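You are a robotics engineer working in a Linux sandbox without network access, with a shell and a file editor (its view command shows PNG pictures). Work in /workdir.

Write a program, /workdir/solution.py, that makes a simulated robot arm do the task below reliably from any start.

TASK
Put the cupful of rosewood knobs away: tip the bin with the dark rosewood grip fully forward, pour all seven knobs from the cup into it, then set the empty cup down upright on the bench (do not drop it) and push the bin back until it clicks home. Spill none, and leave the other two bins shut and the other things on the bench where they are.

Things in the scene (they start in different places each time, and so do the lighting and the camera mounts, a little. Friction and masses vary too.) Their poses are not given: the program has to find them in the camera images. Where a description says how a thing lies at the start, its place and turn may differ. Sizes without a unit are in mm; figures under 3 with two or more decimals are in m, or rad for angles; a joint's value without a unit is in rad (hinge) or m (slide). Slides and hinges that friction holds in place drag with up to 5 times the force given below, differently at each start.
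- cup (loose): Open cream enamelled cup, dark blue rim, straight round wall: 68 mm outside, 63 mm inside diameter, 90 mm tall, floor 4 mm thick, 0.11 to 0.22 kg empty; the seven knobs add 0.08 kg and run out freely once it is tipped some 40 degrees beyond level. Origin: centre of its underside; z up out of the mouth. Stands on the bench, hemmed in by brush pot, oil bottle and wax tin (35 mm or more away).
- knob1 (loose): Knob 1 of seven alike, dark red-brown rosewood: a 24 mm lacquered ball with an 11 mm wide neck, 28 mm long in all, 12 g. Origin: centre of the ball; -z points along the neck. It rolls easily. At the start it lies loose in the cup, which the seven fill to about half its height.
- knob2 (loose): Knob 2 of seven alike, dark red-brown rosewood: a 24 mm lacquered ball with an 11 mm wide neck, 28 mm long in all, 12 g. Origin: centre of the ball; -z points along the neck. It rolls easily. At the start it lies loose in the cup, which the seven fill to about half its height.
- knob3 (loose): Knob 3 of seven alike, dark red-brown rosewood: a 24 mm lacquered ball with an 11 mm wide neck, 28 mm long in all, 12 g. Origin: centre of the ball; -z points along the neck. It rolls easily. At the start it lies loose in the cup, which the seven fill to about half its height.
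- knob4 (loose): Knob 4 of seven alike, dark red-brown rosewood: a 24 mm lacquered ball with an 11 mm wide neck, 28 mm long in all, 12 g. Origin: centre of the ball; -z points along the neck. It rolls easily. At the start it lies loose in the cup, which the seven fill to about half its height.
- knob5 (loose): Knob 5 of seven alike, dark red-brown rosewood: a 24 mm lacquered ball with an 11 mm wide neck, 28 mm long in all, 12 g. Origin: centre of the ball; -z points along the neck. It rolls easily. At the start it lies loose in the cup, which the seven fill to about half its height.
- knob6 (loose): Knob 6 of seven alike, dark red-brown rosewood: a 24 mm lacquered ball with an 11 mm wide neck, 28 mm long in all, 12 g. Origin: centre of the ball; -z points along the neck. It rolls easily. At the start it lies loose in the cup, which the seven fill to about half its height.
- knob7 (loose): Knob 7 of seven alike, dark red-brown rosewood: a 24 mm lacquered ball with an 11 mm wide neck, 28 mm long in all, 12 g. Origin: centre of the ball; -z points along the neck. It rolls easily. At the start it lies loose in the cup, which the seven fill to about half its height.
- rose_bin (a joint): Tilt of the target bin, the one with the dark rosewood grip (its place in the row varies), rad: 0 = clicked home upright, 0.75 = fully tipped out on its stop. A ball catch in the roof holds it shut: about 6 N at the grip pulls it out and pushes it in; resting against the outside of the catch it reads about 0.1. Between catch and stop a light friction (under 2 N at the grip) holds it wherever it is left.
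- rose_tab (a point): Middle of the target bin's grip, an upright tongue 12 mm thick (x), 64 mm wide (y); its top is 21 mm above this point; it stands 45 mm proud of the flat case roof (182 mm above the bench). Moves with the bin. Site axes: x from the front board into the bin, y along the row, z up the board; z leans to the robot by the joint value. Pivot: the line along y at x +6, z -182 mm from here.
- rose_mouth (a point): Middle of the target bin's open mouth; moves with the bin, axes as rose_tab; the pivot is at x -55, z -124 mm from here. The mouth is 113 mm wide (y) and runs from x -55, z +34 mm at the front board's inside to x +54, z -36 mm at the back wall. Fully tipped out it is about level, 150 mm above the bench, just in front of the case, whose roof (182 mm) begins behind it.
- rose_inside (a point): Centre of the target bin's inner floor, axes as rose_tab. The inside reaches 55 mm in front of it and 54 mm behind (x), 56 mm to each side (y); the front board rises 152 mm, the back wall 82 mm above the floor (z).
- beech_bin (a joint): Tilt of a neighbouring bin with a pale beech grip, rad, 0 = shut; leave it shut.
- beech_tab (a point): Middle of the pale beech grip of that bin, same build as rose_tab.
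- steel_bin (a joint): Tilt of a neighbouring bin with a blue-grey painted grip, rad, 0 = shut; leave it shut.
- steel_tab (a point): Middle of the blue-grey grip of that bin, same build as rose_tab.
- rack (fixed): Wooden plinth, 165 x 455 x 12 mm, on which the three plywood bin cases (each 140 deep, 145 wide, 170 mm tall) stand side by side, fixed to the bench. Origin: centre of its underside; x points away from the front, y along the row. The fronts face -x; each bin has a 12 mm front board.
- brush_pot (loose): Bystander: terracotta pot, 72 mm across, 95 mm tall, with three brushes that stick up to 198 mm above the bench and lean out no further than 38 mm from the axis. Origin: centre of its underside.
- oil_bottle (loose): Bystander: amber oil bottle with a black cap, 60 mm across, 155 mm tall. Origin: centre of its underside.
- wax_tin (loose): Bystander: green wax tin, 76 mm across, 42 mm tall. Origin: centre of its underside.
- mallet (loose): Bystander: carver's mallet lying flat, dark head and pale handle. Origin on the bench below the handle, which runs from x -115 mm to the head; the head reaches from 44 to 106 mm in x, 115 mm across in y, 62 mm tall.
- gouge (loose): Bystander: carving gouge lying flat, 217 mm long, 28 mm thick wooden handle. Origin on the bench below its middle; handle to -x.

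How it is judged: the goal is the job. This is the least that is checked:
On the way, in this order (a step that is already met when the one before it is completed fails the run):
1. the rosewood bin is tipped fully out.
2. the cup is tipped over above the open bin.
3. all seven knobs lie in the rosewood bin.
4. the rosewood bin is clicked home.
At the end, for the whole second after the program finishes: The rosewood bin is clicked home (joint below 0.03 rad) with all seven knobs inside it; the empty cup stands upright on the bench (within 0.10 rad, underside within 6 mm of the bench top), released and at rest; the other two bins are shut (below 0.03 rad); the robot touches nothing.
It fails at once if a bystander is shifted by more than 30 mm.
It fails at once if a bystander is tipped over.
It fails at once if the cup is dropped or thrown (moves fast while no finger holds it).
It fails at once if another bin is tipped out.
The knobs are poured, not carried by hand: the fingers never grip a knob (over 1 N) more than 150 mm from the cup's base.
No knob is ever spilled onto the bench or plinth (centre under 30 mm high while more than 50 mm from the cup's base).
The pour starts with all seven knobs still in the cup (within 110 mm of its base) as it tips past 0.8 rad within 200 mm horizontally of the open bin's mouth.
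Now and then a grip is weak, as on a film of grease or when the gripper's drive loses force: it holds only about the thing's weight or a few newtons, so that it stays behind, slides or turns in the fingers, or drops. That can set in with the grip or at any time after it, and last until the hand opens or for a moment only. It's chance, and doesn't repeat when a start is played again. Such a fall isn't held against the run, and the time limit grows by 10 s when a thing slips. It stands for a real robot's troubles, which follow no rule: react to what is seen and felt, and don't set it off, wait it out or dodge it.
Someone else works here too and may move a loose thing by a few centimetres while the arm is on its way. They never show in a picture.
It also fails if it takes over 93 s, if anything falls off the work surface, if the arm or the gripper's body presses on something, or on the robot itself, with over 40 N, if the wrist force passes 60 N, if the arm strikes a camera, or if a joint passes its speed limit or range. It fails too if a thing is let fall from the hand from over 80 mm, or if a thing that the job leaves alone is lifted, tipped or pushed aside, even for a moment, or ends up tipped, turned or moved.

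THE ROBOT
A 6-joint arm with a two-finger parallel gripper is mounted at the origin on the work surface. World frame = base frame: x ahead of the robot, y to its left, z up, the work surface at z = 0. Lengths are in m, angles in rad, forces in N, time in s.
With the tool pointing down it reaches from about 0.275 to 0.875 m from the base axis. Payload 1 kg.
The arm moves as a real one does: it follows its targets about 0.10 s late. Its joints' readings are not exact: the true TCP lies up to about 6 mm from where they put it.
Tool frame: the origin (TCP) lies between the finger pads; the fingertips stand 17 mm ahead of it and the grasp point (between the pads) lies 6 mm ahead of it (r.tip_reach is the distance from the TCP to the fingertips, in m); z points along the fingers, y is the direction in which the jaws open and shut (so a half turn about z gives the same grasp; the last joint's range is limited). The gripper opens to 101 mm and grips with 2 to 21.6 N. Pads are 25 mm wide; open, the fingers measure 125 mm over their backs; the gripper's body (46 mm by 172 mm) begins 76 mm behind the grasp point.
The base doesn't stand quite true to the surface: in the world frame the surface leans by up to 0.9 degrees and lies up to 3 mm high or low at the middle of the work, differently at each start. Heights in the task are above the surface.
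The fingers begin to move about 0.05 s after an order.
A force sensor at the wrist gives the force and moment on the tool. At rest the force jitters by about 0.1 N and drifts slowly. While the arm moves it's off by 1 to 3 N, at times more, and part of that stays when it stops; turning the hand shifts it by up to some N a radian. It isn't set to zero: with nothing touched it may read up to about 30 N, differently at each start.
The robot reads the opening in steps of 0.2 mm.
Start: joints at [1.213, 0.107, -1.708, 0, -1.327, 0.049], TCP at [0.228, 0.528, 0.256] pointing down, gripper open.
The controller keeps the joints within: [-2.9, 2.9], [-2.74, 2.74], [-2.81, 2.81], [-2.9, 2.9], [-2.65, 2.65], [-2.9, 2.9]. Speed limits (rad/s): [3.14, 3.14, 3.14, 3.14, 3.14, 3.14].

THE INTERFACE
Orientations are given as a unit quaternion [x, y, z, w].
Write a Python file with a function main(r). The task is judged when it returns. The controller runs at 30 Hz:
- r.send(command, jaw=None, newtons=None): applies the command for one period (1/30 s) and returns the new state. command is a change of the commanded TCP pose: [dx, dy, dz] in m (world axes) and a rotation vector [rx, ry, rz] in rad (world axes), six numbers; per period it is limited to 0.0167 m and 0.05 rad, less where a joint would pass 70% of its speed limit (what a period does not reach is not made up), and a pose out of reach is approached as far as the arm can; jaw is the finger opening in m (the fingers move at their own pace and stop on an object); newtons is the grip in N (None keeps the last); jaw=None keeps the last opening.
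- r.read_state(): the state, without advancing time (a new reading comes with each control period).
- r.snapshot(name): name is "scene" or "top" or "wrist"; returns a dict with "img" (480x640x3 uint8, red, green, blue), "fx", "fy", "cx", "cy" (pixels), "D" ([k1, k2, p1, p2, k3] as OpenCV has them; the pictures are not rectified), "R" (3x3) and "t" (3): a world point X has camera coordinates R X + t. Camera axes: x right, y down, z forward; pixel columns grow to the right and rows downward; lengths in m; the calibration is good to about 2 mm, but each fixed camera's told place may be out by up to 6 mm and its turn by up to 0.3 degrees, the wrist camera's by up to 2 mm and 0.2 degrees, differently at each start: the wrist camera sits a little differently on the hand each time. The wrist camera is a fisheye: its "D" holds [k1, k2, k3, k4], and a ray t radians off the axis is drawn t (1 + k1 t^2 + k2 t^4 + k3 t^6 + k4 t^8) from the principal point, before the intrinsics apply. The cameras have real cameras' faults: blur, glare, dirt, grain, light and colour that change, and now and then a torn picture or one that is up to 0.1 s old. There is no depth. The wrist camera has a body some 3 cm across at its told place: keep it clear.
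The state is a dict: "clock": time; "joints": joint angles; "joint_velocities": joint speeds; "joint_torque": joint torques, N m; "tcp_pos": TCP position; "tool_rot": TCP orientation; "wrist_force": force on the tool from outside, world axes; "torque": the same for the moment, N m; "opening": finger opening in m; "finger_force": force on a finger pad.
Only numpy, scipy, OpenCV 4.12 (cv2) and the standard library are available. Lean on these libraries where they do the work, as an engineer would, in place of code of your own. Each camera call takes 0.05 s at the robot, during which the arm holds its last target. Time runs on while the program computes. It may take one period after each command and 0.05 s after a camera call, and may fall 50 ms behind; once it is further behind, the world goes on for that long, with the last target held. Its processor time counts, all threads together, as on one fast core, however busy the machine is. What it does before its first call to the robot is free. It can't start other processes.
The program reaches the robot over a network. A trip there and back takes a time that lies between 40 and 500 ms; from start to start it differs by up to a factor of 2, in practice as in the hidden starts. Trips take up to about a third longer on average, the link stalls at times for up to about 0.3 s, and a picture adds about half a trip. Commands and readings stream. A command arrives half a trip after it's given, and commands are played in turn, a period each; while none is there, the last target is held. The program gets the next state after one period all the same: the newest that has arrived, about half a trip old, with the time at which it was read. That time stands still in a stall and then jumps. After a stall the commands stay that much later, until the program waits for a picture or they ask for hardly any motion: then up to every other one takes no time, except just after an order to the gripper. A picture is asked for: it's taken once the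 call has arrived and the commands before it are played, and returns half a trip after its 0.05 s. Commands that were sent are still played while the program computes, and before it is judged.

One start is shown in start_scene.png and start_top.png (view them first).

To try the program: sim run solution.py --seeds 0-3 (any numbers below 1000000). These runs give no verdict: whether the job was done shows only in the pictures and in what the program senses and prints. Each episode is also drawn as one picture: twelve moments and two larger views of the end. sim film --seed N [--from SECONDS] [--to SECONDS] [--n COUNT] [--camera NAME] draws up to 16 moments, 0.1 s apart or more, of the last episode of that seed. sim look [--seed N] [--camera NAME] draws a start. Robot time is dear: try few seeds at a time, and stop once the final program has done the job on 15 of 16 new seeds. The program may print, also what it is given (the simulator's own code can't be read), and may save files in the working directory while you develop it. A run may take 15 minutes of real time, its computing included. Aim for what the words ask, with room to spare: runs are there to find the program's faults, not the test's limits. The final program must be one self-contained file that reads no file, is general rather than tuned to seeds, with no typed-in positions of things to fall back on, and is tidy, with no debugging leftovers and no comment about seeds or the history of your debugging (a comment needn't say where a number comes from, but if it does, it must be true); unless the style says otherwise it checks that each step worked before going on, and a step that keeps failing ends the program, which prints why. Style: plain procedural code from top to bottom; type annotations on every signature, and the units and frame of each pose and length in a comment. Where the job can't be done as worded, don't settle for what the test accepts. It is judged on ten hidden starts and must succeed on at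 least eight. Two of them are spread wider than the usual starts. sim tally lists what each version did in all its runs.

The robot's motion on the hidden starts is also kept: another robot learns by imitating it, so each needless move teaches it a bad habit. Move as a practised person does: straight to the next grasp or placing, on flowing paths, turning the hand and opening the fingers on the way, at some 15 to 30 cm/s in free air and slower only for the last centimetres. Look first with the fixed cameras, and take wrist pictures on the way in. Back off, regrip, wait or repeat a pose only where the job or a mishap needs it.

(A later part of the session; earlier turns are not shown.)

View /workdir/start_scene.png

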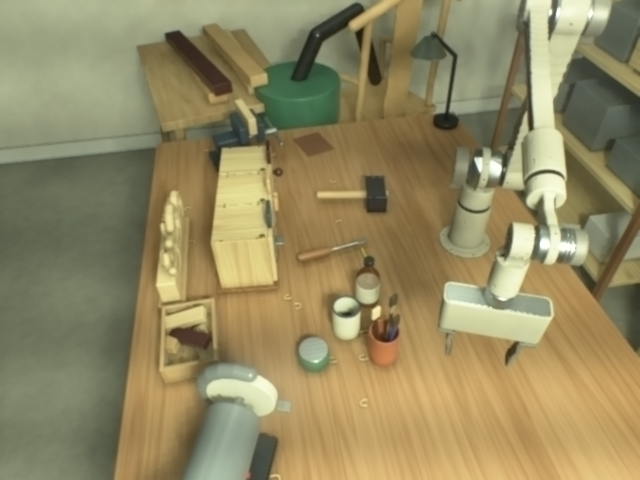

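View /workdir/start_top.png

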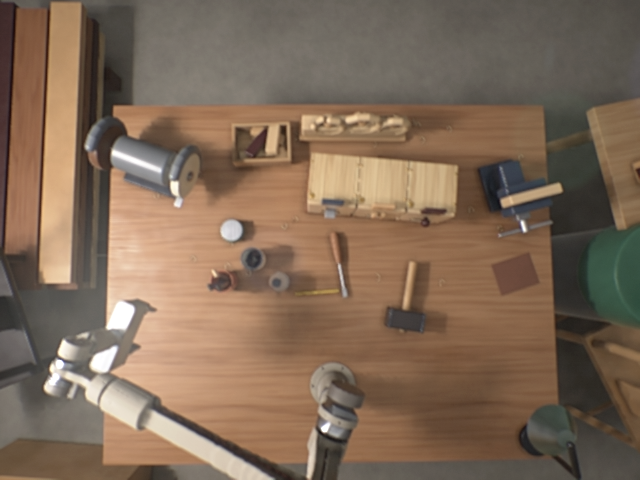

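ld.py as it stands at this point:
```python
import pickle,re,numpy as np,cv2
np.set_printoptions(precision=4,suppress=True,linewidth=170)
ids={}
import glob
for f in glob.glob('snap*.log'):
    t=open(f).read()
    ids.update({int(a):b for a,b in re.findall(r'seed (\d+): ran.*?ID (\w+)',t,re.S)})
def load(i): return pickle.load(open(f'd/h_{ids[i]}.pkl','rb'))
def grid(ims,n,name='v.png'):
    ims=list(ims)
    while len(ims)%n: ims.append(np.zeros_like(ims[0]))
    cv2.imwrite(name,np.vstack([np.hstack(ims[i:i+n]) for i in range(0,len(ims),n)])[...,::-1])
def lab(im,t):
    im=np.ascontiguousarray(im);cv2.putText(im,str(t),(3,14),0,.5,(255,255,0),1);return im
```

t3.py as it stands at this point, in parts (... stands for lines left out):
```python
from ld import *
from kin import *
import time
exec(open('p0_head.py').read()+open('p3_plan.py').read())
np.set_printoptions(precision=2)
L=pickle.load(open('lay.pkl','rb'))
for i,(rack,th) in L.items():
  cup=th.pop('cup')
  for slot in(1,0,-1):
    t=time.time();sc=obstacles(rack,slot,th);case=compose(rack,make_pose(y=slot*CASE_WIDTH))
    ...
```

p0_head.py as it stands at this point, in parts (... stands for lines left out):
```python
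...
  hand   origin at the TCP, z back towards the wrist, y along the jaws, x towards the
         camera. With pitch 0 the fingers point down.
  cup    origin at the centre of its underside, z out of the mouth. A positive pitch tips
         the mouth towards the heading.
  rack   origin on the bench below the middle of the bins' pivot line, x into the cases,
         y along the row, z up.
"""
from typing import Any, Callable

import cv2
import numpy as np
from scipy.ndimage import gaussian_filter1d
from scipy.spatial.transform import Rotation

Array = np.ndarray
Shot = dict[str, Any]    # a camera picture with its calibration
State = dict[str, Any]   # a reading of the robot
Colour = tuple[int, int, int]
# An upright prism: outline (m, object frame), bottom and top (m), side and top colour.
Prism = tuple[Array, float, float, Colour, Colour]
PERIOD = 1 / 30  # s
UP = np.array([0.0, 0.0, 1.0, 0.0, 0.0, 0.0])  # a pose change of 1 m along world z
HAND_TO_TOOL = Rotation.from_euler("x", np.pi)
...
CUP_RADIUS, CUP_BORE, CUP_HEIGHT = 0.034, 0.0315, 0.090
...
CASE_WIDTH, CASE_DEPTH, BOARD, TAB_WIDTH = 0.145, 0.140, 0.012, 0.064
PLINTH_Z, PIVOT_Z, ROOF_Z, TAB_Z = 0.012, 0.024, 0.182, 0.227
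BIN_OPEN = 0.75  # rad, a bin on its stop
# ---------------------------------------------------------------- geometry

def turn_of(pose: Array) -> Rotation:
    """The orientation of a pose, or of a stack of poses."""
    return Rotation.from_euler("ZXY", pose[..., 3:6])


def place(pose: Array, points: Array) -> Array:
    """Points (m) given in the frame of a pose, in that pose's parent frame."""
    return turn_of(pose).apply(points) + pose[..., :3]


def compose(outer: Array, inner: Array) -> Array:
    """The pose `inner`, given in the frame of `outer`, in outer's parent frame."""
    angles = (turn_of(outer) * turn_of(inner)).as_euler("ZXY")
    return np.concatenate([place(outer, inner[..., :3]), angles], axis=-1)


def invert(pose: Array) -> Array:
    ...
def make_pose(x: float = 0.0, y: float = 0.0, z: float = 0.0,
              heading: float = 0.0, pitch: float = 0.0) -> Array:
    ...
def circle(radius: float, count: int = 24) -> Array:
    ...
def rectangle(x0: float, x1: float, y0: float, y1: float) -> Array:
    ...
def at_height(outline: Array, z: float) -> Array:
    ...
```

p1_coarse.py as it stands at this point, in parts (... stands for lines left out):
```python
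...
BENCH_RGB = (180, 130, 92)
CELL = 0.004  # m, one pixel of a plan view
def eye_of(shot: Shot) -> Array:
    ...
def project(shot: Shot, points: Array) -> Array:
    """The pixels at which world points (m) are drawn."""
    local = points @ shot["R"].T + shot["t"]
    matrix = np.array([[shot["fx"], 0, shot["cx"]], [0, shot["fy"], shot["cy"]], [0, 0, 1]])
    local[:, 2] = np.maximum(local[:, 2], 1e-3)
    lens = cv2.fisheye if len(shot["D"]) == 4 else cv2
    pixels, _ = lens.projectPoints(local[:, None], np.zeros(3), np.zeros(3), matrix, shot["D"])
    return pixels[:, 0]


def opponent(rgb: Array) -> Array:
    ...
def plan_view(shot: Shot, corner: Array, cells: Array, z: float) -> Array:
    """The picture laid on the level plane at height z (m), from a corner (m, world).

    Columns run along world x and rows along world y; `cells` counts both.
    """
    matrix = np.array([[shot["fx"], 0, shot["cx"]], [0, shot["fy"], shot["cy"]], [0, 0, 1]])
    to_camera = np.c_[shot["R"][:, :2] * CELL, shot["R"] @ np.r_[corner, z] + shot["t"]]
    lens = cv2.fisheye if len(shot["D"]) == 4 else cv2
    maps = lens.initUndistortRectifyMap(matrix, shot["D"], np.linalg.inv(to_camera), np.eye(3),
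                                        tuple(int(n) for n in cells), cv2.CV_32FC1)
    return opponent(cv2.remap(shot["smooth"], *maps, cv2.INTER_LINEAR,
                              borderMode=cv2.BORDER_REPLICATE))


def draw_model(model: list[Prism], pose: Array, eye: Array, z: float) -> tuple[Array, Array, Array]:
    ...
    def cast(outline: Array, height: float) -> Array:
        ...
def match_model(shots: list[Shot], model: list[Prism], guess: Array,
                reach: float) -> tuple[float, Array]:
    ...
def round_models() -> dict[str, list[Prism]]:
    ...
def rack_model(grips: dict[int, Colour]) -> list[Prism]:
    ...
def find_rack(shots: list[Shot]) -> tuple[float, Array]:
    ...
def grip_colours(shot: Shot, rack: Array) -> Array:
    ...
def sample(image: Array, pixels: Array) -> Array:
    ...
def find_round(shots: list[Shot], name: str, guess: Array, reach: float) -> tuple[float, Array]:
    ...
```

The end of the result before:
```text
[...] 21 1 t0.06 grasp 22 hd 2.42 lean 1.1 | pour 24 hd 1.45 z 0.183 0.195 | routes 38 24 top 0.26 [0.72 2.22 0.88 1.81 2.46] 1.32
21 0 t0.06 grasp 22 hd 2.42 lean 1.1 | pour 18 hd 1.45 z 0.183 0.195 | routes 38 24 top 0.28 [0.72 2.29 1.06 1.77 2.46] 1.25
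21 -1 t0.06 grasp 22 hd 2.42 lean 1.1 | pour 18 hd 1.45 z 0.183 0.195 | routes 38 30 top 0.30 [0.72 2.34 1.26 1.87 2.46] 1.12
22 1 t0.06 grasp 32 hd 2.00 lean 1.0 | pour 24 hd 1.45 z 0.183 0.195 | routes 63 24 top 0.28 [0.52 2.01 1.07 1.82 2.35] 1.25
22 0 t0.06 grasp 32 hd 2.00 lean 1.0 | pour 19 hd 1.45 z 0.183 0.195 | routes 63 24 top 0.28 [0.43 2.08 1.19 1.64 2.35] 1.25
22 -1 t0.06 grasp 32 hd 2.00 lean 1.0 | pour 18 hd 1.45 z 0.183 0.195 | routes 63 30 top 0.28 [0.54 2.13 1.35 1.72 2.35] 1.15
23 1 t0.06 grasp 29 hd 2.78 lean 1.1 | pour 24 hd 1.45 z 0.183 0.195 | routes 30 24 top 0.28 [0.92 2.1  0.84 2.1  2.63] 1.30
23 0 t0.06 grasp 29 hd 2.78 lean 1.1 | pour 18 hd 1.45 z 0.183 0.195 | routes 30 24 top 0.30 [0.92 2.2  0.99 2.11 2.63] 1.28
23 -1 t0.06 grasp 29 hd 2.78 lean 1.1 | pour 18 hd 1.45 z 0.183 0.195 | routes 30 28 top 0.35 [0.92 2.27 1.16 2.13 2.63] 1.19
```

```bash
cd /workdir; cat > p4_move.py <<'E'
# ---------------------------------------------------------------- moving and looking

FAST, NEAR, TOUCH = 0.27, 0.11, 0.025  # m/s: in free air, close to things, into contact
TURN_ARM = 0.2                         # m, a turn counts as the travel of a point this far out
Leg = tuple[Array, float]              # one or more hand poses (world) and a speed (m/s)


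def hand_of(state: State) -> Array:
    """The hand's pose (world) in a reading."""
    angles = (Rotation.from_quat(state["tool_rot"]) * HAND_TO_TOOL).as_euler("ZXY")
    return np.r_[state["tcp_pos"], unwrap(angles)]


def move(job: Job, legs: list[Leg], jaw: float | None = None,
         until: Callable[[State], bool] | None = None) -> bool:
    """Flow through the legs in one motion, setting the jaws (m). False if `until` stopped it."""
    poses, times = [job["hand"]], [0.0]
    for path, speed in legs:
        for pose in np.atleast_2d(path):
            step = pose - poses[-1]
            wrists = place(np.array([pose, poses[-1]]), np.array([0, 0, WRIST_BACK]))
            travel = max(np.linalg.norm(step[:3]), TURN_ARM * np.linalg.norm(step[3:]),
                         0.65 * np.linalg.norm(wrists[0] - wrists[1]))
            poses.append(pose)
            times.append(times[-1] + travel / speed + 1e-6)
    ease = np.hanning(16)[1:-1]
    ticks = np.arange(2 - len(ease), np.ceil(times[-1] / PERIOD) + len(ease)) * PERIOD
    targets = np.transpose([np.convolve(np.interp(ticks, times, axis), ease / ease.sum(), "valid")
                            for axis in np.transpose(poses)])
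    for target in targets:
        turn = (turn_of(target) * turn_of(job["hand"]).inv()).as_rotvec()
        job["state"] = job["robot"].send(np.r_[target[:3] - job["hand"][:3], turn], jaw=jaw)
        job["hand"], jaw = target, None
        if until is not None and until(job["state"]):
            return False
    return True


def hold(job: Job, seconds: float) -> None:
    """Keep the present target for a time (s)."""
    for _ in range(round(seconds / PERIOD)):
        job["state"] = job["robot"].send(np.zeros(6))


def look(job: Job, camera: str) -> Shot:
    """Take a picture. The next move starts from where the arm then is, which takes out its sag."""
    hold(job, 0.1)
    shot = dict(job["robot"].snapshot(camera))
    shot["smooth"] = cv2.GaussianBlur(shot["img"], (0, 0), 0.8)
    job["state"] = job["robot"].read_state()
    job["hand"] = shot["hand"] = hand_of(job["state"])
    return shot


E
python3 - <<'E'
s=open('p0_head.py').read()
s=s.replace('''def place(''','''def unwrap(angles: Array) -> Array:
    """Z-X-Y angles (rad) with the heading in the turn through which the hand works."""
    angles[..., 0] = (angles[..., 0] + np.pi / 2) % (2 * np.pi) - np.pi / 2
    return angles


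def place(''',1).replace('''angles = (turn_of(outer) * turn_of(inner)).as_euler("ZXY")''','''angles = unwrap((turn_of(outer) * turn_of(inner)).as_euler("ZXY"))''')
s=s.replace("Colour = ","Job = dict[str, Any]     # the robot and what is known of the scene\nColour = ",1).replace("from scipy.ndimage import gaussian_filter1d\n","")
open('p0_head.py','w').write(s)
E
cat > rec.py <<'E'


_main = main
def main(r):
    import pickle, hashlib, traceback
    log={'st':[],'shots':[]}
    class W:
        tip_reach=r.tip_reach
        def read_state(s): return r.read_state()
        def send(s,c,jaw=None,newtons=None):
            st=r.send(c,jaw=jaw,newtons=newtons); log['st'].append((np.array(c),jaw,st)); return st
        def snapshot(s,n):
            sh=r.snapshot(n); log['shots'].append((n,sh,r.read_state())); return sh
    try: _main(W())
    except Exception: print(traceback.format_exc())
    finally:
        h=hashlib.md5(log['shots'][0][1]['t'].tobytes()).hexdigest()[:6]; print('ID',h)
        pickle.dump(log,open(f'd/r_{h}.pkl','wb'))
E
cat > m1.py <<'E'
def main(r):
    job={'robot':r,'state':r.read_state()}
    sh=[look(job,'top'),look(job,'scene')]
    _,rack=find_rack(sh); _,cup=find_round(sh,'cup',make_pose(.5,.2),.36)
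    th={n:find_round(sh,n,cup,.19)[1] for n in('pot','bottle','tin')}
    c=grip_colours(sh[0],rack); slot=int(np.argmax(c[:,1]-c[:,0]))-1
    case=compose(rack,make_pose(y=slot*CASE_WIDTH)); sc=obstacles(rack,slot,th)
    move(job,[(route(job['hand'],compose(case,make_pose(-.035,0,.31,np.pi/2)),sc),FAST)],jaw=.05)
    look(job,'wrist')
    move(job,[(compose(case,make_pose(-.13,0,.27,np.pi/2)),FAST)])
    look(job,'wrist')
    P={l:plan_pour(case,grip_at(l),sc) for l in (.7,.8,.9,1.0,1.1,1.2)}
    g,h=plan_grasp(cup,sc,{l:v[0] for l,v in P.items()})
    t=backed_off(h,STANDOFF);move(job,[(route(job['hand'],t,sc),FAST)],jaw=.101)
    look(job,'wrist');print((job['hand']-t).round(4));look(job,'scene');look(job,'top');print((job['hand']-t).round(4))
    move(job,[(h,NEAR)]);look(job,'wrist');print((job['hand']-h).round(4))
E
cat p0_head.py p1_coarse.py p3_plan.py p4_move.py m1.py rec.py > dev.py; sim run dev.py --seeds 1-4 | tee snap2.log
cat >> ld.py <<'E'
def run(i): return pickle.load(open(f'd/r_{ids[i]}.pkl','rb'))
E
python3 -c "
from ld import *
grid([lab(s['img'].copy(),i) for i in (1,2,3,4) for k,(n,s,st) in enumerate(run(i)['shots']) if k in(2,4,7)],3)"
```

View /workdir/v.png

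```text
seed 1: ran (10.26 s, 0.78 s of it while the program computed)
  peaks (forces smoothed over 0.04 s; joint_speed as a share of its limit): {'wrist_N': 1.53, 'joint_speed': 0.3}
  printed:
    [ 0.0002 -0.0008 -0.0019  0.001   0.0031  0.0017]
    [ 0.     -0.0002 -0.0005  0.0012  0.001   0.0005]
    [-0.0002  0.0001 -0.0002 -0.0001  0.0006 -0.0005]
    ID 32dc5e
seed 2: ran (11.22 s, 0.79 s of it while the program computed)
  peaks (forces smoothed over 0.04 s; joint_speed as a share of its limit): {'wrist_N': 1.74, 'joint_speed': 0.49}
  printed:
    [ 0.0006  0.0005  0.0005  0.0004 -0.0011  0.0046]
    [-0.0002  0.0002  0.0003  0.0007 -0.0005  0.0014]
    [-0.0002 -0.     -0.0006  0.0001  0.0004 -0.0009]
    ID 82e07a
seed 3: ran (12.42 s, 0.77 s of it while the program computed)
  peaks (forces smoothed over 0.04 s; joint_speed as a share of its limit): {'wrist_N': 3.17, 'joint_speed': 0.27}
  printed:
    [ 0.0007 -0.0002 -0.0015  0.001   0.0017  0.0013]
    [ 0.      0.     -0.0008  0.001   0.0009  0.    ]
    [-0.0002  0.0001 -0.0002  0.0005  0.0004 -0.0007]
    ID 6d104c
seed 4: ran (10.92 s, 0.78 s of it while the program computed)
  peaks (forces smoothed over 0.04 s; joint_speed as a share of its limit): {'wrist_N': 1.3, 'joint_speed': 0.52}
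  printed:
    [ 0.0005 -0.0004 -0.0012  0.002  -0.0018  0.003 ]
    [-0.0003  0.0002 -0.0008  0.0021  0.0003  0.0004]
    [ 0.0003 -0.0003 -0.0004 -0.001   0.0004  0.0007]
    ID 263349
seed 1 drawn, picture: /workdir/pics/film_29_1.png
seed 2 drawn, picture: /workdir/pics/film_29_2.png
seed 3 drawn, picture: /workdir/pics/film_29_3.png
seed 4 drawn, picture: /workdir/pics/film_29_4.png
4 run
```

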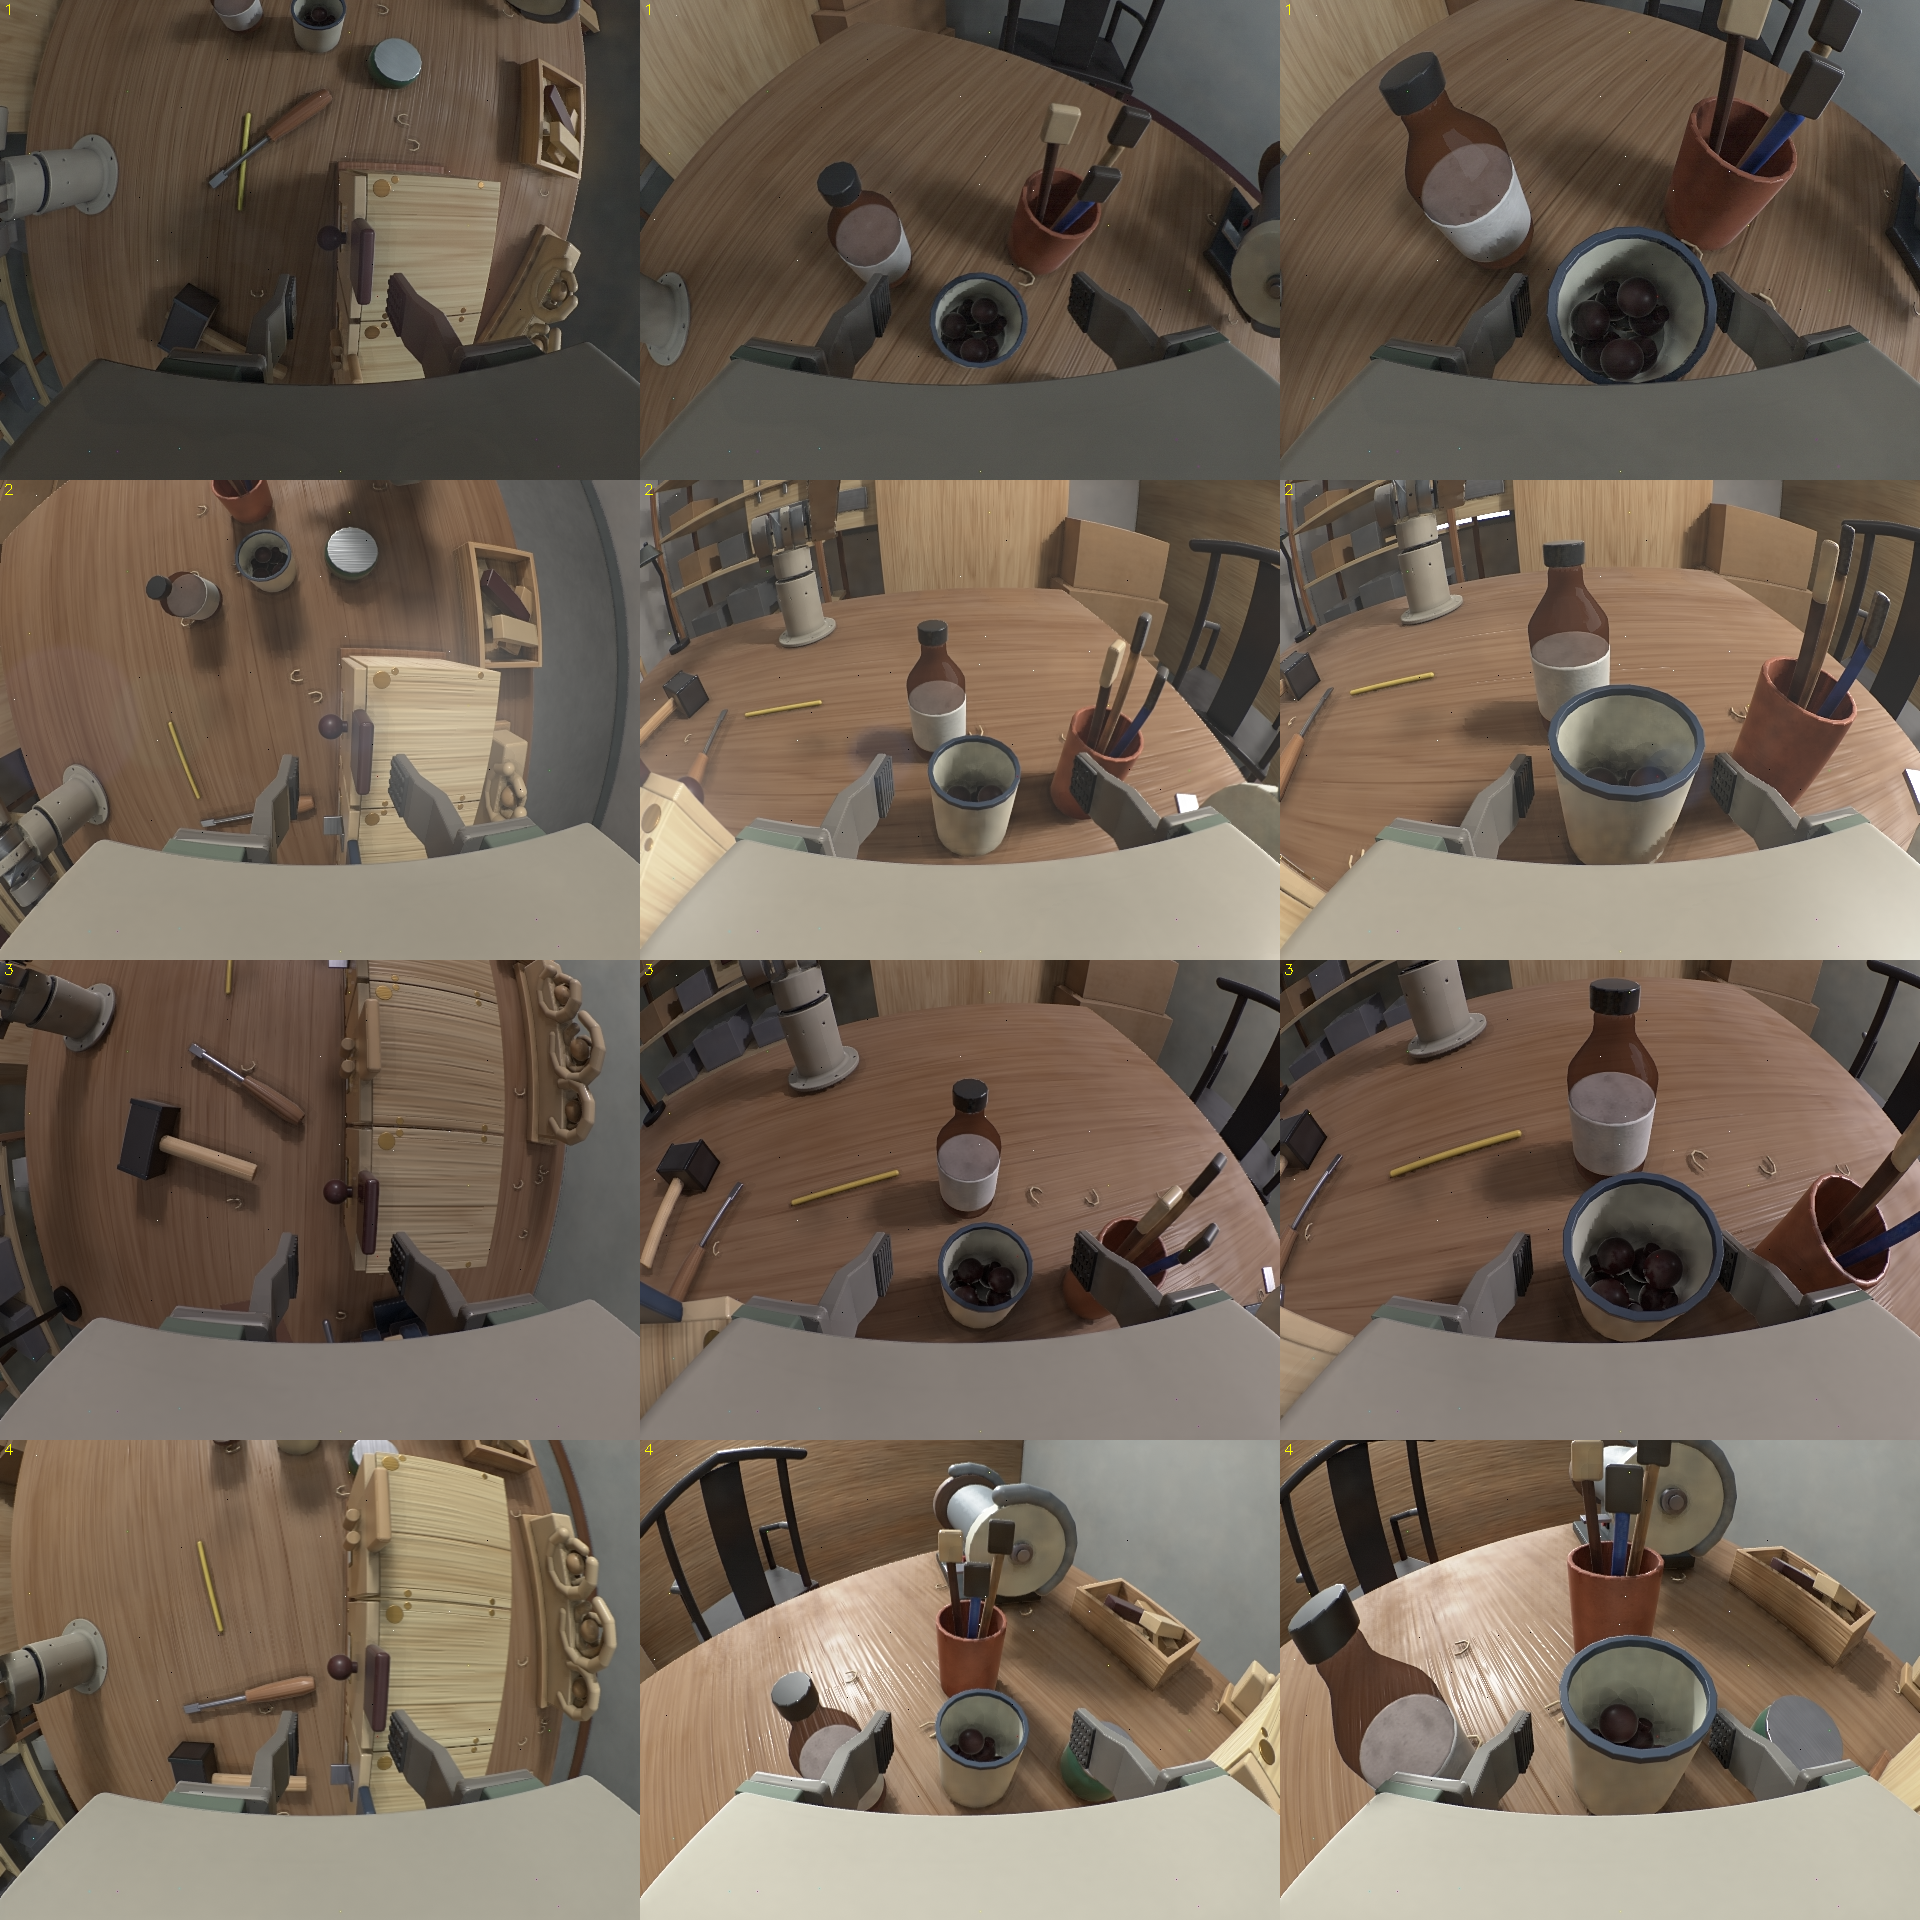

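```bash
cd /workdir; python3 - <<'E'
s=open('p1_coarse.py').read()
def rep(a,b):
    global s
    assert a in s,a
    s=s.replace(a,b)
rep('''    local = points @ shot["R"].T + shot["t"]
    matrix = np.array([[shot["fx"], 0, shot["cx"]], [0, shot["fy"], shot["cy"]], [0, 0, 1]])
    local[:, 2] = np.maximum(local[:, 2], 1e-3)
    lens = cv2.fisheye if len(shot["D"]) == 4 else cv2
    pixels, _ = lens.projectPoints(local[:, None], np.zeros(3), np.zeros(3), matrix, shot["D"])
    return pixels[:, 0]
''','''    local = (points.reshape(-1, 3) @ shot["R"].T + shot["t"])[:, None]
    local[..., 2] = np.maximum(local[..., 2], 1e-3)
    if len(shot["D"]) == 4:
        pixels = cv2.fisheye.distortPoints(local[..., :2] / local[..., 2:], shot["K"], shot["D"])
    else:
        pixels, _ = cv2.projectPoints(local, np.zeros(3), np.zeros(3), shot["K"], shot["D"])
    return pixels.reshape(*points.shape[:-1], 2)
''')
rep('''    matrix = np.array([[shot["fx"], 0, shot["cx"]], [0, shot["fy"], shot["cy"]], [0, 0, 1]])
''','');rep("Map(matrix,","Map(shot[\"K\"],")
open('p1_coarse.py','w').write(s)
s=open('p4_move.py').read()
rep('''    shot = dict(job["robot"].snapshot(camera))
    shot["smooth"] = cv2.GaussianBlur(shot["img"], (0, 0), 0.8)
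    job["state"] = job["robot"].read_state()
    job["hand"] = shot["hand"] = hand_of(job["state"])
    return shot
''','''    shot = job["robot"].snapshot(camera)
    job["state"] = job["robot"].read_state()
    job["hand"] = hand_of(job["state"])
    return prepare(shot, job["state"])


def prepare(shot: Shot, state: State) -> Shot:
    """A picture with its camera matrix, a smoothed copy, and the hand's pose (world) and gap (m)."""
    matrix = np.array([[shot["fx"], 0, shot["cx"]], [0, shot["fy"], shot["cy"]], [0, 0, 1]])
    return {**shot, "K": matrix, "smooth": cv2.GaussianBlur(shot["img"], (0, 0), 0.8),
            "hand": hand_of(state), "opening": state["opening"]}
''')
open('p4_move.py','w').write(s)
s=open('p0_head.py').read()
rep("from scipy.spatial","from scipy.optimize import minimize\nfrom scipy.spatial")
rep("from typing","from itertools import product\nfrom typing")
open('p0_head.py','w').write(s)
E
cat > p2_fine.py <<'E'
# ---------------------------------------------------------------- measuring with the wrist camera

# Boxes as low and high corner, m: the row of cases (rack frame) and a grip (its bin's frame).
RACK_BOX = np.array([[-BOARD, -1.5 * CASE_WIDTH, PLINTH_Z], [CASE_DEPTH, 1.5 * CASE_WIDTH, ROOF_Z]])
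TAB_BOX = np.array([[-BOARD, -TAB_WIDTH / 2, ROOF_Z - PIVOT_Z], [0, TAB_WIDTH / 2, TAB_Z - PIVOT_Z]])


def log_channel(shot: Shot, weights: tuple[float, float, float], blur: float) -> Array:
    """A blurred (pixels) mix of log red, green and blue; NaN where the hand is in the way."""
    image = cv2.transform(cv2.log(shot["img"].astype(np.float32) + 12), np.array([weights], float))
    image = cv2.GaussianBlur(image, (0, 0), blur)
    half = shot["opening"] / 2
    fingers = [((-0.012, 0.012), (side * half, side * (half + 0.012)), (-0.017, 0.07))
               for side in (-1, 1)]
    body = [((-0.023, 0.023), (y, y + 0.03), (0.072, 0.125)) for y in np.arange(-0.09, 0.08, 0.03)]
    for box in fingers + body:
        pixels = project(shot, place(shot["hand"], np.array(list(product(*box)))))
        cv2.fillConvexPoly(image, cv2.convexHull(pixels.astype(np.int32)), np.nan)
    return image


def read_at(image: Array, pixels: Array) -> Array:
    """An image's values at a 2-D array of pixel places; NaN outside it."""
    return cv2.remap(image, pixels.astype(np.float32), None, cv2.INTER_LINEAR,
                     borderMode=cv2.BORDER_CONSTANT, borderValue=np.nan)


def maximise(score: Callable[[Array], Array], axes: list[Array]) -> tuple[float, Array]:
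    """The best score and its arguments: a search of the grid `axes`, then a local one."""
    grid = np.stack(np.meshgrid(*axes, indexing="ij"), axis=-1).reshape(-1, len(axes))
    start = grid[score(grid).argmax()]
    steps = np.array([axis[1] - axis[0] for axis in axes])
    found = minimize(lambda u: -float(score((start + u * steps)[None])[0]), np.zeros(len(axes)),
                     method="Nelder-Mead",
                     options={"initial_simplex": 0.6 * np.eye(len(axes) + 1, len(axes)),
                              "xatol": 0.04, "fatol": 1.0, "maxfev": 120})
    return -found.fun, start + found.x * steps


def outline_of(box: Array, pose: Array, shot: Shot) -> tuple[Array, Array]:
    """Points (m, box frame) on the outline of a box at a pose (world), and outward pixel normals."""
    eye = place(invert(pose), eye_of(shot))
    facing = np.array([eye < box[0], eye > box[1]])
    centre = project(shot, place(pose, box.mean(axis=0)))
    points, normals = [], []
    for along, first, second in product(range(3), (0, 1), (0, 1)):
        across = [(along + 1) % 3, (along + 2) % 3]
        if facing[first, across[0]] != facing[second, across[1]]:
            count = int(55 * np.sqrt(box[1, along] - box[0, along]))
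            edge = np.linspace(box[0], box[1], count + 2)[1:-1]
            edge[:, across] = box[[first, second], across]
            pixels = project(shot, place(pose, edge))
            normal = np.gradient(pixels, axis=0)[:, ::-1] * [1, -1]
            normal *= np.sign(np.sum(normal * (pixels - centre)))
            points.append(edge)
            normals.append(normal / (np.linalg.norm(normal, axis=1, keepdims=True) + 1e-9))
    return np.concatenate(points), np.concatenate(normals)


def pixels_at(shot: Shot, poses: Array, points: Array) -> Array:
    """Where points (m, object frame) are drawn for each of a stack of object poses (world)."""
    return project(shot, poses[:, None, :3] + points @ turn_of(poses).as_matrix().transpose(0, 2, 1))


def step_across(image: Array, pixels: Array, normals: Array) -> Array:
    """How surely (-1 to 1) the image is brighter just inside each outline than outside it."""
    step = read_at(image, pixels - normals) - read_at(image, pixels + normals)
    return np.nan_to_num(np.tanh(step / 0.6)).mean(axis=1)


def measure_rack(shot: Shot, rack: Array, slot: int) -> tuple[float, Array]:
    """Fit the pale cases and the dark grip in `slot` to a wrist picture: score and rack pose."""
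    to_bin = make_pose(y=slot * CASE_WIDTH, z=PIVOT_Z)
    for blur, size, count in ((2.5, 0.02, 7), (1.0, 0.002, 3)):
        image = log_channel(shot, (0, 1, 0), blur)
        pivot = compose(rack, to_bin)
        cases, case_normals = outline_of(RACK_BOX - to_bin[:3], pivot, shot)
        tab, tab_normals = outline_of(TAB_BOX, pivot, shot)

        def score(changes: Array) -> Array:
            poses = pivot + np.pad(changes, ((0, 0), (0, 2)))
            return (step_across(image, pixels_at(shot, poses, cases), 1.3 * blur * case_normals)
                    - 0.6 * step_across(image, pixels_at(shot, poses, tab), 1.3 * blur * tab_normals))

        span, ends = np.linspace(-size, size, count), np.linspace(-size, size, 3)
        best, change = maximise(score, [span, span, 0.4 * ends, 1.5 * ends])
        rack = compose(pivot + np.pad(change, (0, 2)), invert(to_bin))
    return best, rack


def measure_tilt(shot: Shot, case: Array) -> tuple[float, float]:
    """Fit a bin's dark grip to a wrist picture: score and the bin's tilt (rad)."""
    image = log_channel(shot, (0, 1, 0), 1.5)
    tilts, scores = [], []
    for middle in np.arange(0, 0.85, 0.1):
        near = middle + np.arange(-0.05, 0.049, 0.005)
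        tab, normals = outline_of(TAB_BOX, bin_pose(case, middle), shot)
        poses = bin_pose(case, 0) + np.outer(near, make_pose(pitch=-1))
        tilts += list(near)
        scores += list(-step_across(image, pixels_at(shot, poses, tab), 2 * normals))
    return max(scores), tilts[np.argmax(scores)]


def rim_score(image: Array, shot: Shot, cups: Array) -> Array:
    """How surely (up to 1) a blue band runs where the rim is at each cup pose (world)."""
    ring = at_height(circle((CUP_RADIUS + CUP_BORE) / 2, 32), CUP_HEIGHT - 0.001)
    pixels = pixels_at(shot, cups, ring).astype(np.float32)
    aside = (np.roll(pixels, 1, axis=1) - np.roll(pixels, -1, axis=1))[..., ::-1] * np.float32([1, -1])
    length = np.hypot(aside[..., :1], aside[..., 1:]) + 1e-6
    aside *= 0.25 * length.max(axis=1, keepdims=True) / length
    ridge = 2 * read_at(image, pixels) - read_at(image, pixels + aside) - read_at(image, pixels - aside)
    return np.nan_to_num(np.tanh(ridge / 0.8)).mean(axis=1)


def measure_cup(shot: Shot, guess: Array) -> tuple[float, Array]:
    """Fit the rim of the standing cup, near a pose, to a wrist picture: score and pose (world)."""
    image = log_channel(shot, (-1.1, 0, 1), 2.0)
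    ray = eye_of(shot) - place(guess, np.array([0, 0, CUP_HEIGHT]))
    basis = np.array([make_pose(x=1), make_pose(y=1), make_pose(*ray / ray[2])])
    span = np.arange(-0.06, 0.061, 0.003)
    best, change = maximise(lambda changes: rim_score(image, shot, guess + changes @ basis),
                            [span, span, np.array([-0.005, 0.005])])
    return best, guess + change @ basis


def measure_grip(shot: Shot, grip: Array) -> tuple[float, Array]:
    """Fit the rim of the held cup, which may have slid or swung: score and pose (hand frame)."""
    image = log_channel(shot, (-1.1, 0, 1), 3.0)
    pads = make_pose(z=-GRASP_AHEAD, pitch=grip[5])
    from_pads = compose(invert(pads), grip)

    def moved(changes: Array) -> Array:  # slides along the cup's x, y, z (m) and a swing (rad)
        return compose(pads + np.pad(changes[:, 3:], ((0, 0), (5, 0))),
                       from_pads + np.pad(changes[:, :3], ((0, 0), (0, 3))))

    def score(changes: Array) -> Array:
        return (rim_score(image, shot, compose(shot["hand"], moved(changes)))
                - 0.02 * (changes[:, 0] / 0.005) ** 2 - 0.03 * np.abs(changes[:, 3]))

    little = np.array([-0.001, 0.001])
    best, change = maximise(score, [little, little, np.arange(-0.042, 0.031, 0.006),
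                                    np.arange(-0.9, 0.91, 0.06)])
    return best, moved(change[None])[0]


E
cat > t4.py <<'E'
from ld import *
import time
exec(''.join(open(f).read() for f in 'p0_head.py p1_coarse.py p2_fine.py p3_plan.py p4_move.py'.split()))
cv2.setNumThreads(1)
L=pickle.load(open('lay.pkl','rb'));ims=[]
def dots(s,P,roi=(160,100,560,400),k=2):
    im=cv2.resize(s['img'][roi[1]:roi[3],roi[0]:roi[2]],None,fx=k,fy=k)
    for p in (project(s,P)-roi[:2]+.5)*k: cv2.circle(im,(int(p[0]),int(p[1])),1,(0,255,0),-1)
    return im
if __name__=='__main__':
 for i in (1,2,3,4):
    S=[prepare(s,st) for n,s,st in run(i)['shots']];rack,th=L[i]
    c=grip_colours(S[0],rack); slot=int(np.argmax(c[:,1]-c[:,0]))-1
    for k in(2,3):
        t=time.time();sc,rk=measure_rack(S[k],rack,slot);t=time.time()-t;case=compose(rk,make_pose(y=slot*CASE_WIDTH))
        print(i,'rack %.2f %.2f'%(t,sc),rk-rack,measure_tilt(S[k],case),grip_colours(S[k],rk)[slot+1])
        if k==2: ims.append(dots(S[k],np.r_[place(rk,outline_of(RACK_BOX,rk,S[k])[0]),place(bin_pose(case,0),outline_of(TAB_BOX,bin_pose(case,0),S[k])[0])]))
    t=time.time();sc,cup=measure_cup(S[4],th['cup']);print(' cup %.2f %.2f'%(time.time()-t,sc),cup-th['cup'])
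    s2,c2=measure_cup(S[7],cup);print('   near',s2,c2-cup)
    cup[3]=S[7]['hand'][3];g=compose(invert(S[7]['hand']),cup);t=time.time();sc,g2=measure_grip(S[7],g);print('   grip %.2f %.2f'%(time.time()-t,sc),g2-g)
    ims.append(dots(S[4],place(cup,at_height(circle(.03275),.089))))
    for n in('pot','bottle','tin'):
        print('   ',n,[('%.2f'%a,(1000*(b-th[n]))[:2].round().tolist()) for a,b in (find_round(x,n,th[n],.05) for x in([S[4]],[S[5]],[S[6]],S[4:6],S[4:7]))])
 grid(ims,2)
E
OMP_NUM_THREADS=1 python3 t4.py
```

View /workdir/v.png

```text
1 rack 0.04 0.39 [ 0.0044 -0.0117 -0.0029  0.0394  0.      0.    ] (np.float32(0.5704989), np.float64(-2.7755575615628914e-17)) [-0.8302  0.1084 -0.3024]
1 rack 0.04 0.41 [ 0.006  -0.0154 -0.0082 -0.004   0.      0.    ] (np.float32(0.6151523), np.float64(0.00499999999999997)) [-0.9646  0.229  -0.2835]
 cup 0.02 0.51 [ 0.0052 -0.0071  0.0022  0.      0.      0.    ]
   near 0.5152138471603394 [-0.0003  0.0001  0.0003  0.      0.      0.    ]
   grip 0.03 0.47 [-0.0017  0.0001  0.0032  0.      0.      0.0387]
    pot [('0.62', [8.0, 0.0]), ('0.58', [4.0, 4.0]), ('0.57', [-4.0, 0.0]), ('0.59', [4.0, 0.0]), ('0.57', [4.0, 0.0])]
    bottle [('0.74', [0.0, 0.0]), ('0.78', [4.0, -4.0]), ('0.68', [-4.0, 4.0]), ('0.75', [0.0, -4.0]), ('0.66', [0.0, 0.0])]
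    tin [('0.31', [-44.0, -32.0]), ('0.81', [4.0, 0.0]), ('0.40', [0.0, 16.0]), ('0.54', [4.0, -4.0]), ('0.47', [4.0, 0.0])]
2 rack 0.03 0.38 [-0.0003 -0.0077  0.0001  0.0227  0.      0.    ] (np.float32(0.40408435), np.float64(-2.7755575615628914e-17)) [-0.5856  0.01   -0.2891]
2 rack 0.03 0.34 [ 0.0036 -0.0111 -0.003   0.0317  0.      0.    ] (np.float32(0.43887824), np.float64(-2.7755575615628914e-17)) [-0.6569 -0.0272 -0.2817]
 cup 0.02 0.53 [-0.0004 -0.004   0.0005  0.      0.      0.    ]
   near 0.7024653553962708 [ 0.0008 -0.0003  0.0014  0.      0.      0.    ]
   grip 0.04 0.63 [0.0002 0.0003 0.0045 0.     0.     0.0285]
    pot [('0.33', [-8.0, 0.0]), ('0.51', [-4.0, 4.0]), ('0.46', [0.0, -4.0]), ('0.41', [-8.0, 0.0]), ('0.41', [-4.0, 0.0])]
    bottle [('0.66', [-4.0, 0.0]), ('0.87', [-4.0, 4.0]), ('0.66', [8.0, 0.0]), ('0.75', [-4.0, 0.0]), ('0.70', [0.0, 0.0])]
    tin [('0.29', [-12.0, 68.0]), ('0.42', [-16.0, -12.0]), ('0.36', [4.0, 0.0]), ('0.34', [-20.0, -8.0]), ('0.26', [-16.0, -8.0])]
3 rack 0.04 0.36 [ 0.0011 -0.0097 -0.0177  0.0235  0.      0.    ] (np.float32(0.592722), np.float64(-2.7755575615628914e-17)) [-0.9208  0.3947 -0.2028]
3 rack 0.03 0.53 [ 0.0118 -0.0073 -0.0072 -0.0338  0.      0.    ] (np.float32(0.7906519), np.float64(-2.7755575615628914e-17)) [-1.1721  0.396  -0.096 ]
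 cup 0.02 0.64 [ 0.0017  0.0063 -0.002   0.      0.      0.    ]
   near 0.6300389170646667 [ 0.0001 -0.0002  0.0012  0.      0.      0.    ]
   grip 0.05 0.60 [-0.0021  0.0003  0.0063  0.      0.      0.0675]
    pot [('0.38', [12.0, -56.0]), ('0.52', [4.0, 4.0]), ('0.50', [0.0, -4.0]), ('0.40', [0.0, 0.0]), ('0.43', [0.0, 0.0])]
    bottle [('0.75', [0.0, 4.0]), ('0.85', [0.0, 4.0]), ('0.72', [0.0, 0.0]), ('0.80', [0.0, 4.0]), ('0.76', [0.0, 4.0])]
    tin [('0.27', [-48.0, -48.0]), ('0.88', [0.0, 4.0]), ('0.32', [20.0, 40.0]), ('0.46', [0.0, 4.0]), ('0.37', [0.0, 4.0])]
4 rack 0.03 0.45 [0.0074 0.0028 0.0035 0.0025 0.     0.    ] (np.float32(0.4608677), np.float64(0.00499999999999997)) [-0.8277  0.3301 -0.3521]
4 rack 0.03 0.57 [ 0.007   0.0028  0.0041 -0.0124  0.      0.    ] (np.float32(0.6675368), np.float64(0.00499999999999997)) [-1.1018  0.4702 -0.2988]
 cup 0.02 0.65 [0.0082 0.0032 0.0042 0.     0.     0.    ]
   near 0.7723454833030701 [ 0.     -0.0002 -0.0002  0.      0.      0.    ]
   grip 0.04 0.71 [-0.0015  0.      0.0031  0.      0.      0.0294]
    pot [('0.62', [12.0, 8.0]), ('0.69', [0.0, 8.0]), ('0.70', [0.0, -4.0]), ('0.60', [4.0, 4.0]), ('0.60', [4.0, 0.0])]
    bottle [('0.40', [32.0, -60.0]), ('0.86', [0.0, -4.0]), ('0.59', [0.0, 4.0]), ('0.50', [0.0, -4.0]), ('0.51', [0.0, 0.0])]
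    tin [('0.60', [16.0, 4.0]), ('0.80', [4.0, 4.0]), ('0.78', [0.0, 0.0]), ('0.63', [12.0, 4.0]), ('0.64', [8.0, 4.0])]
```

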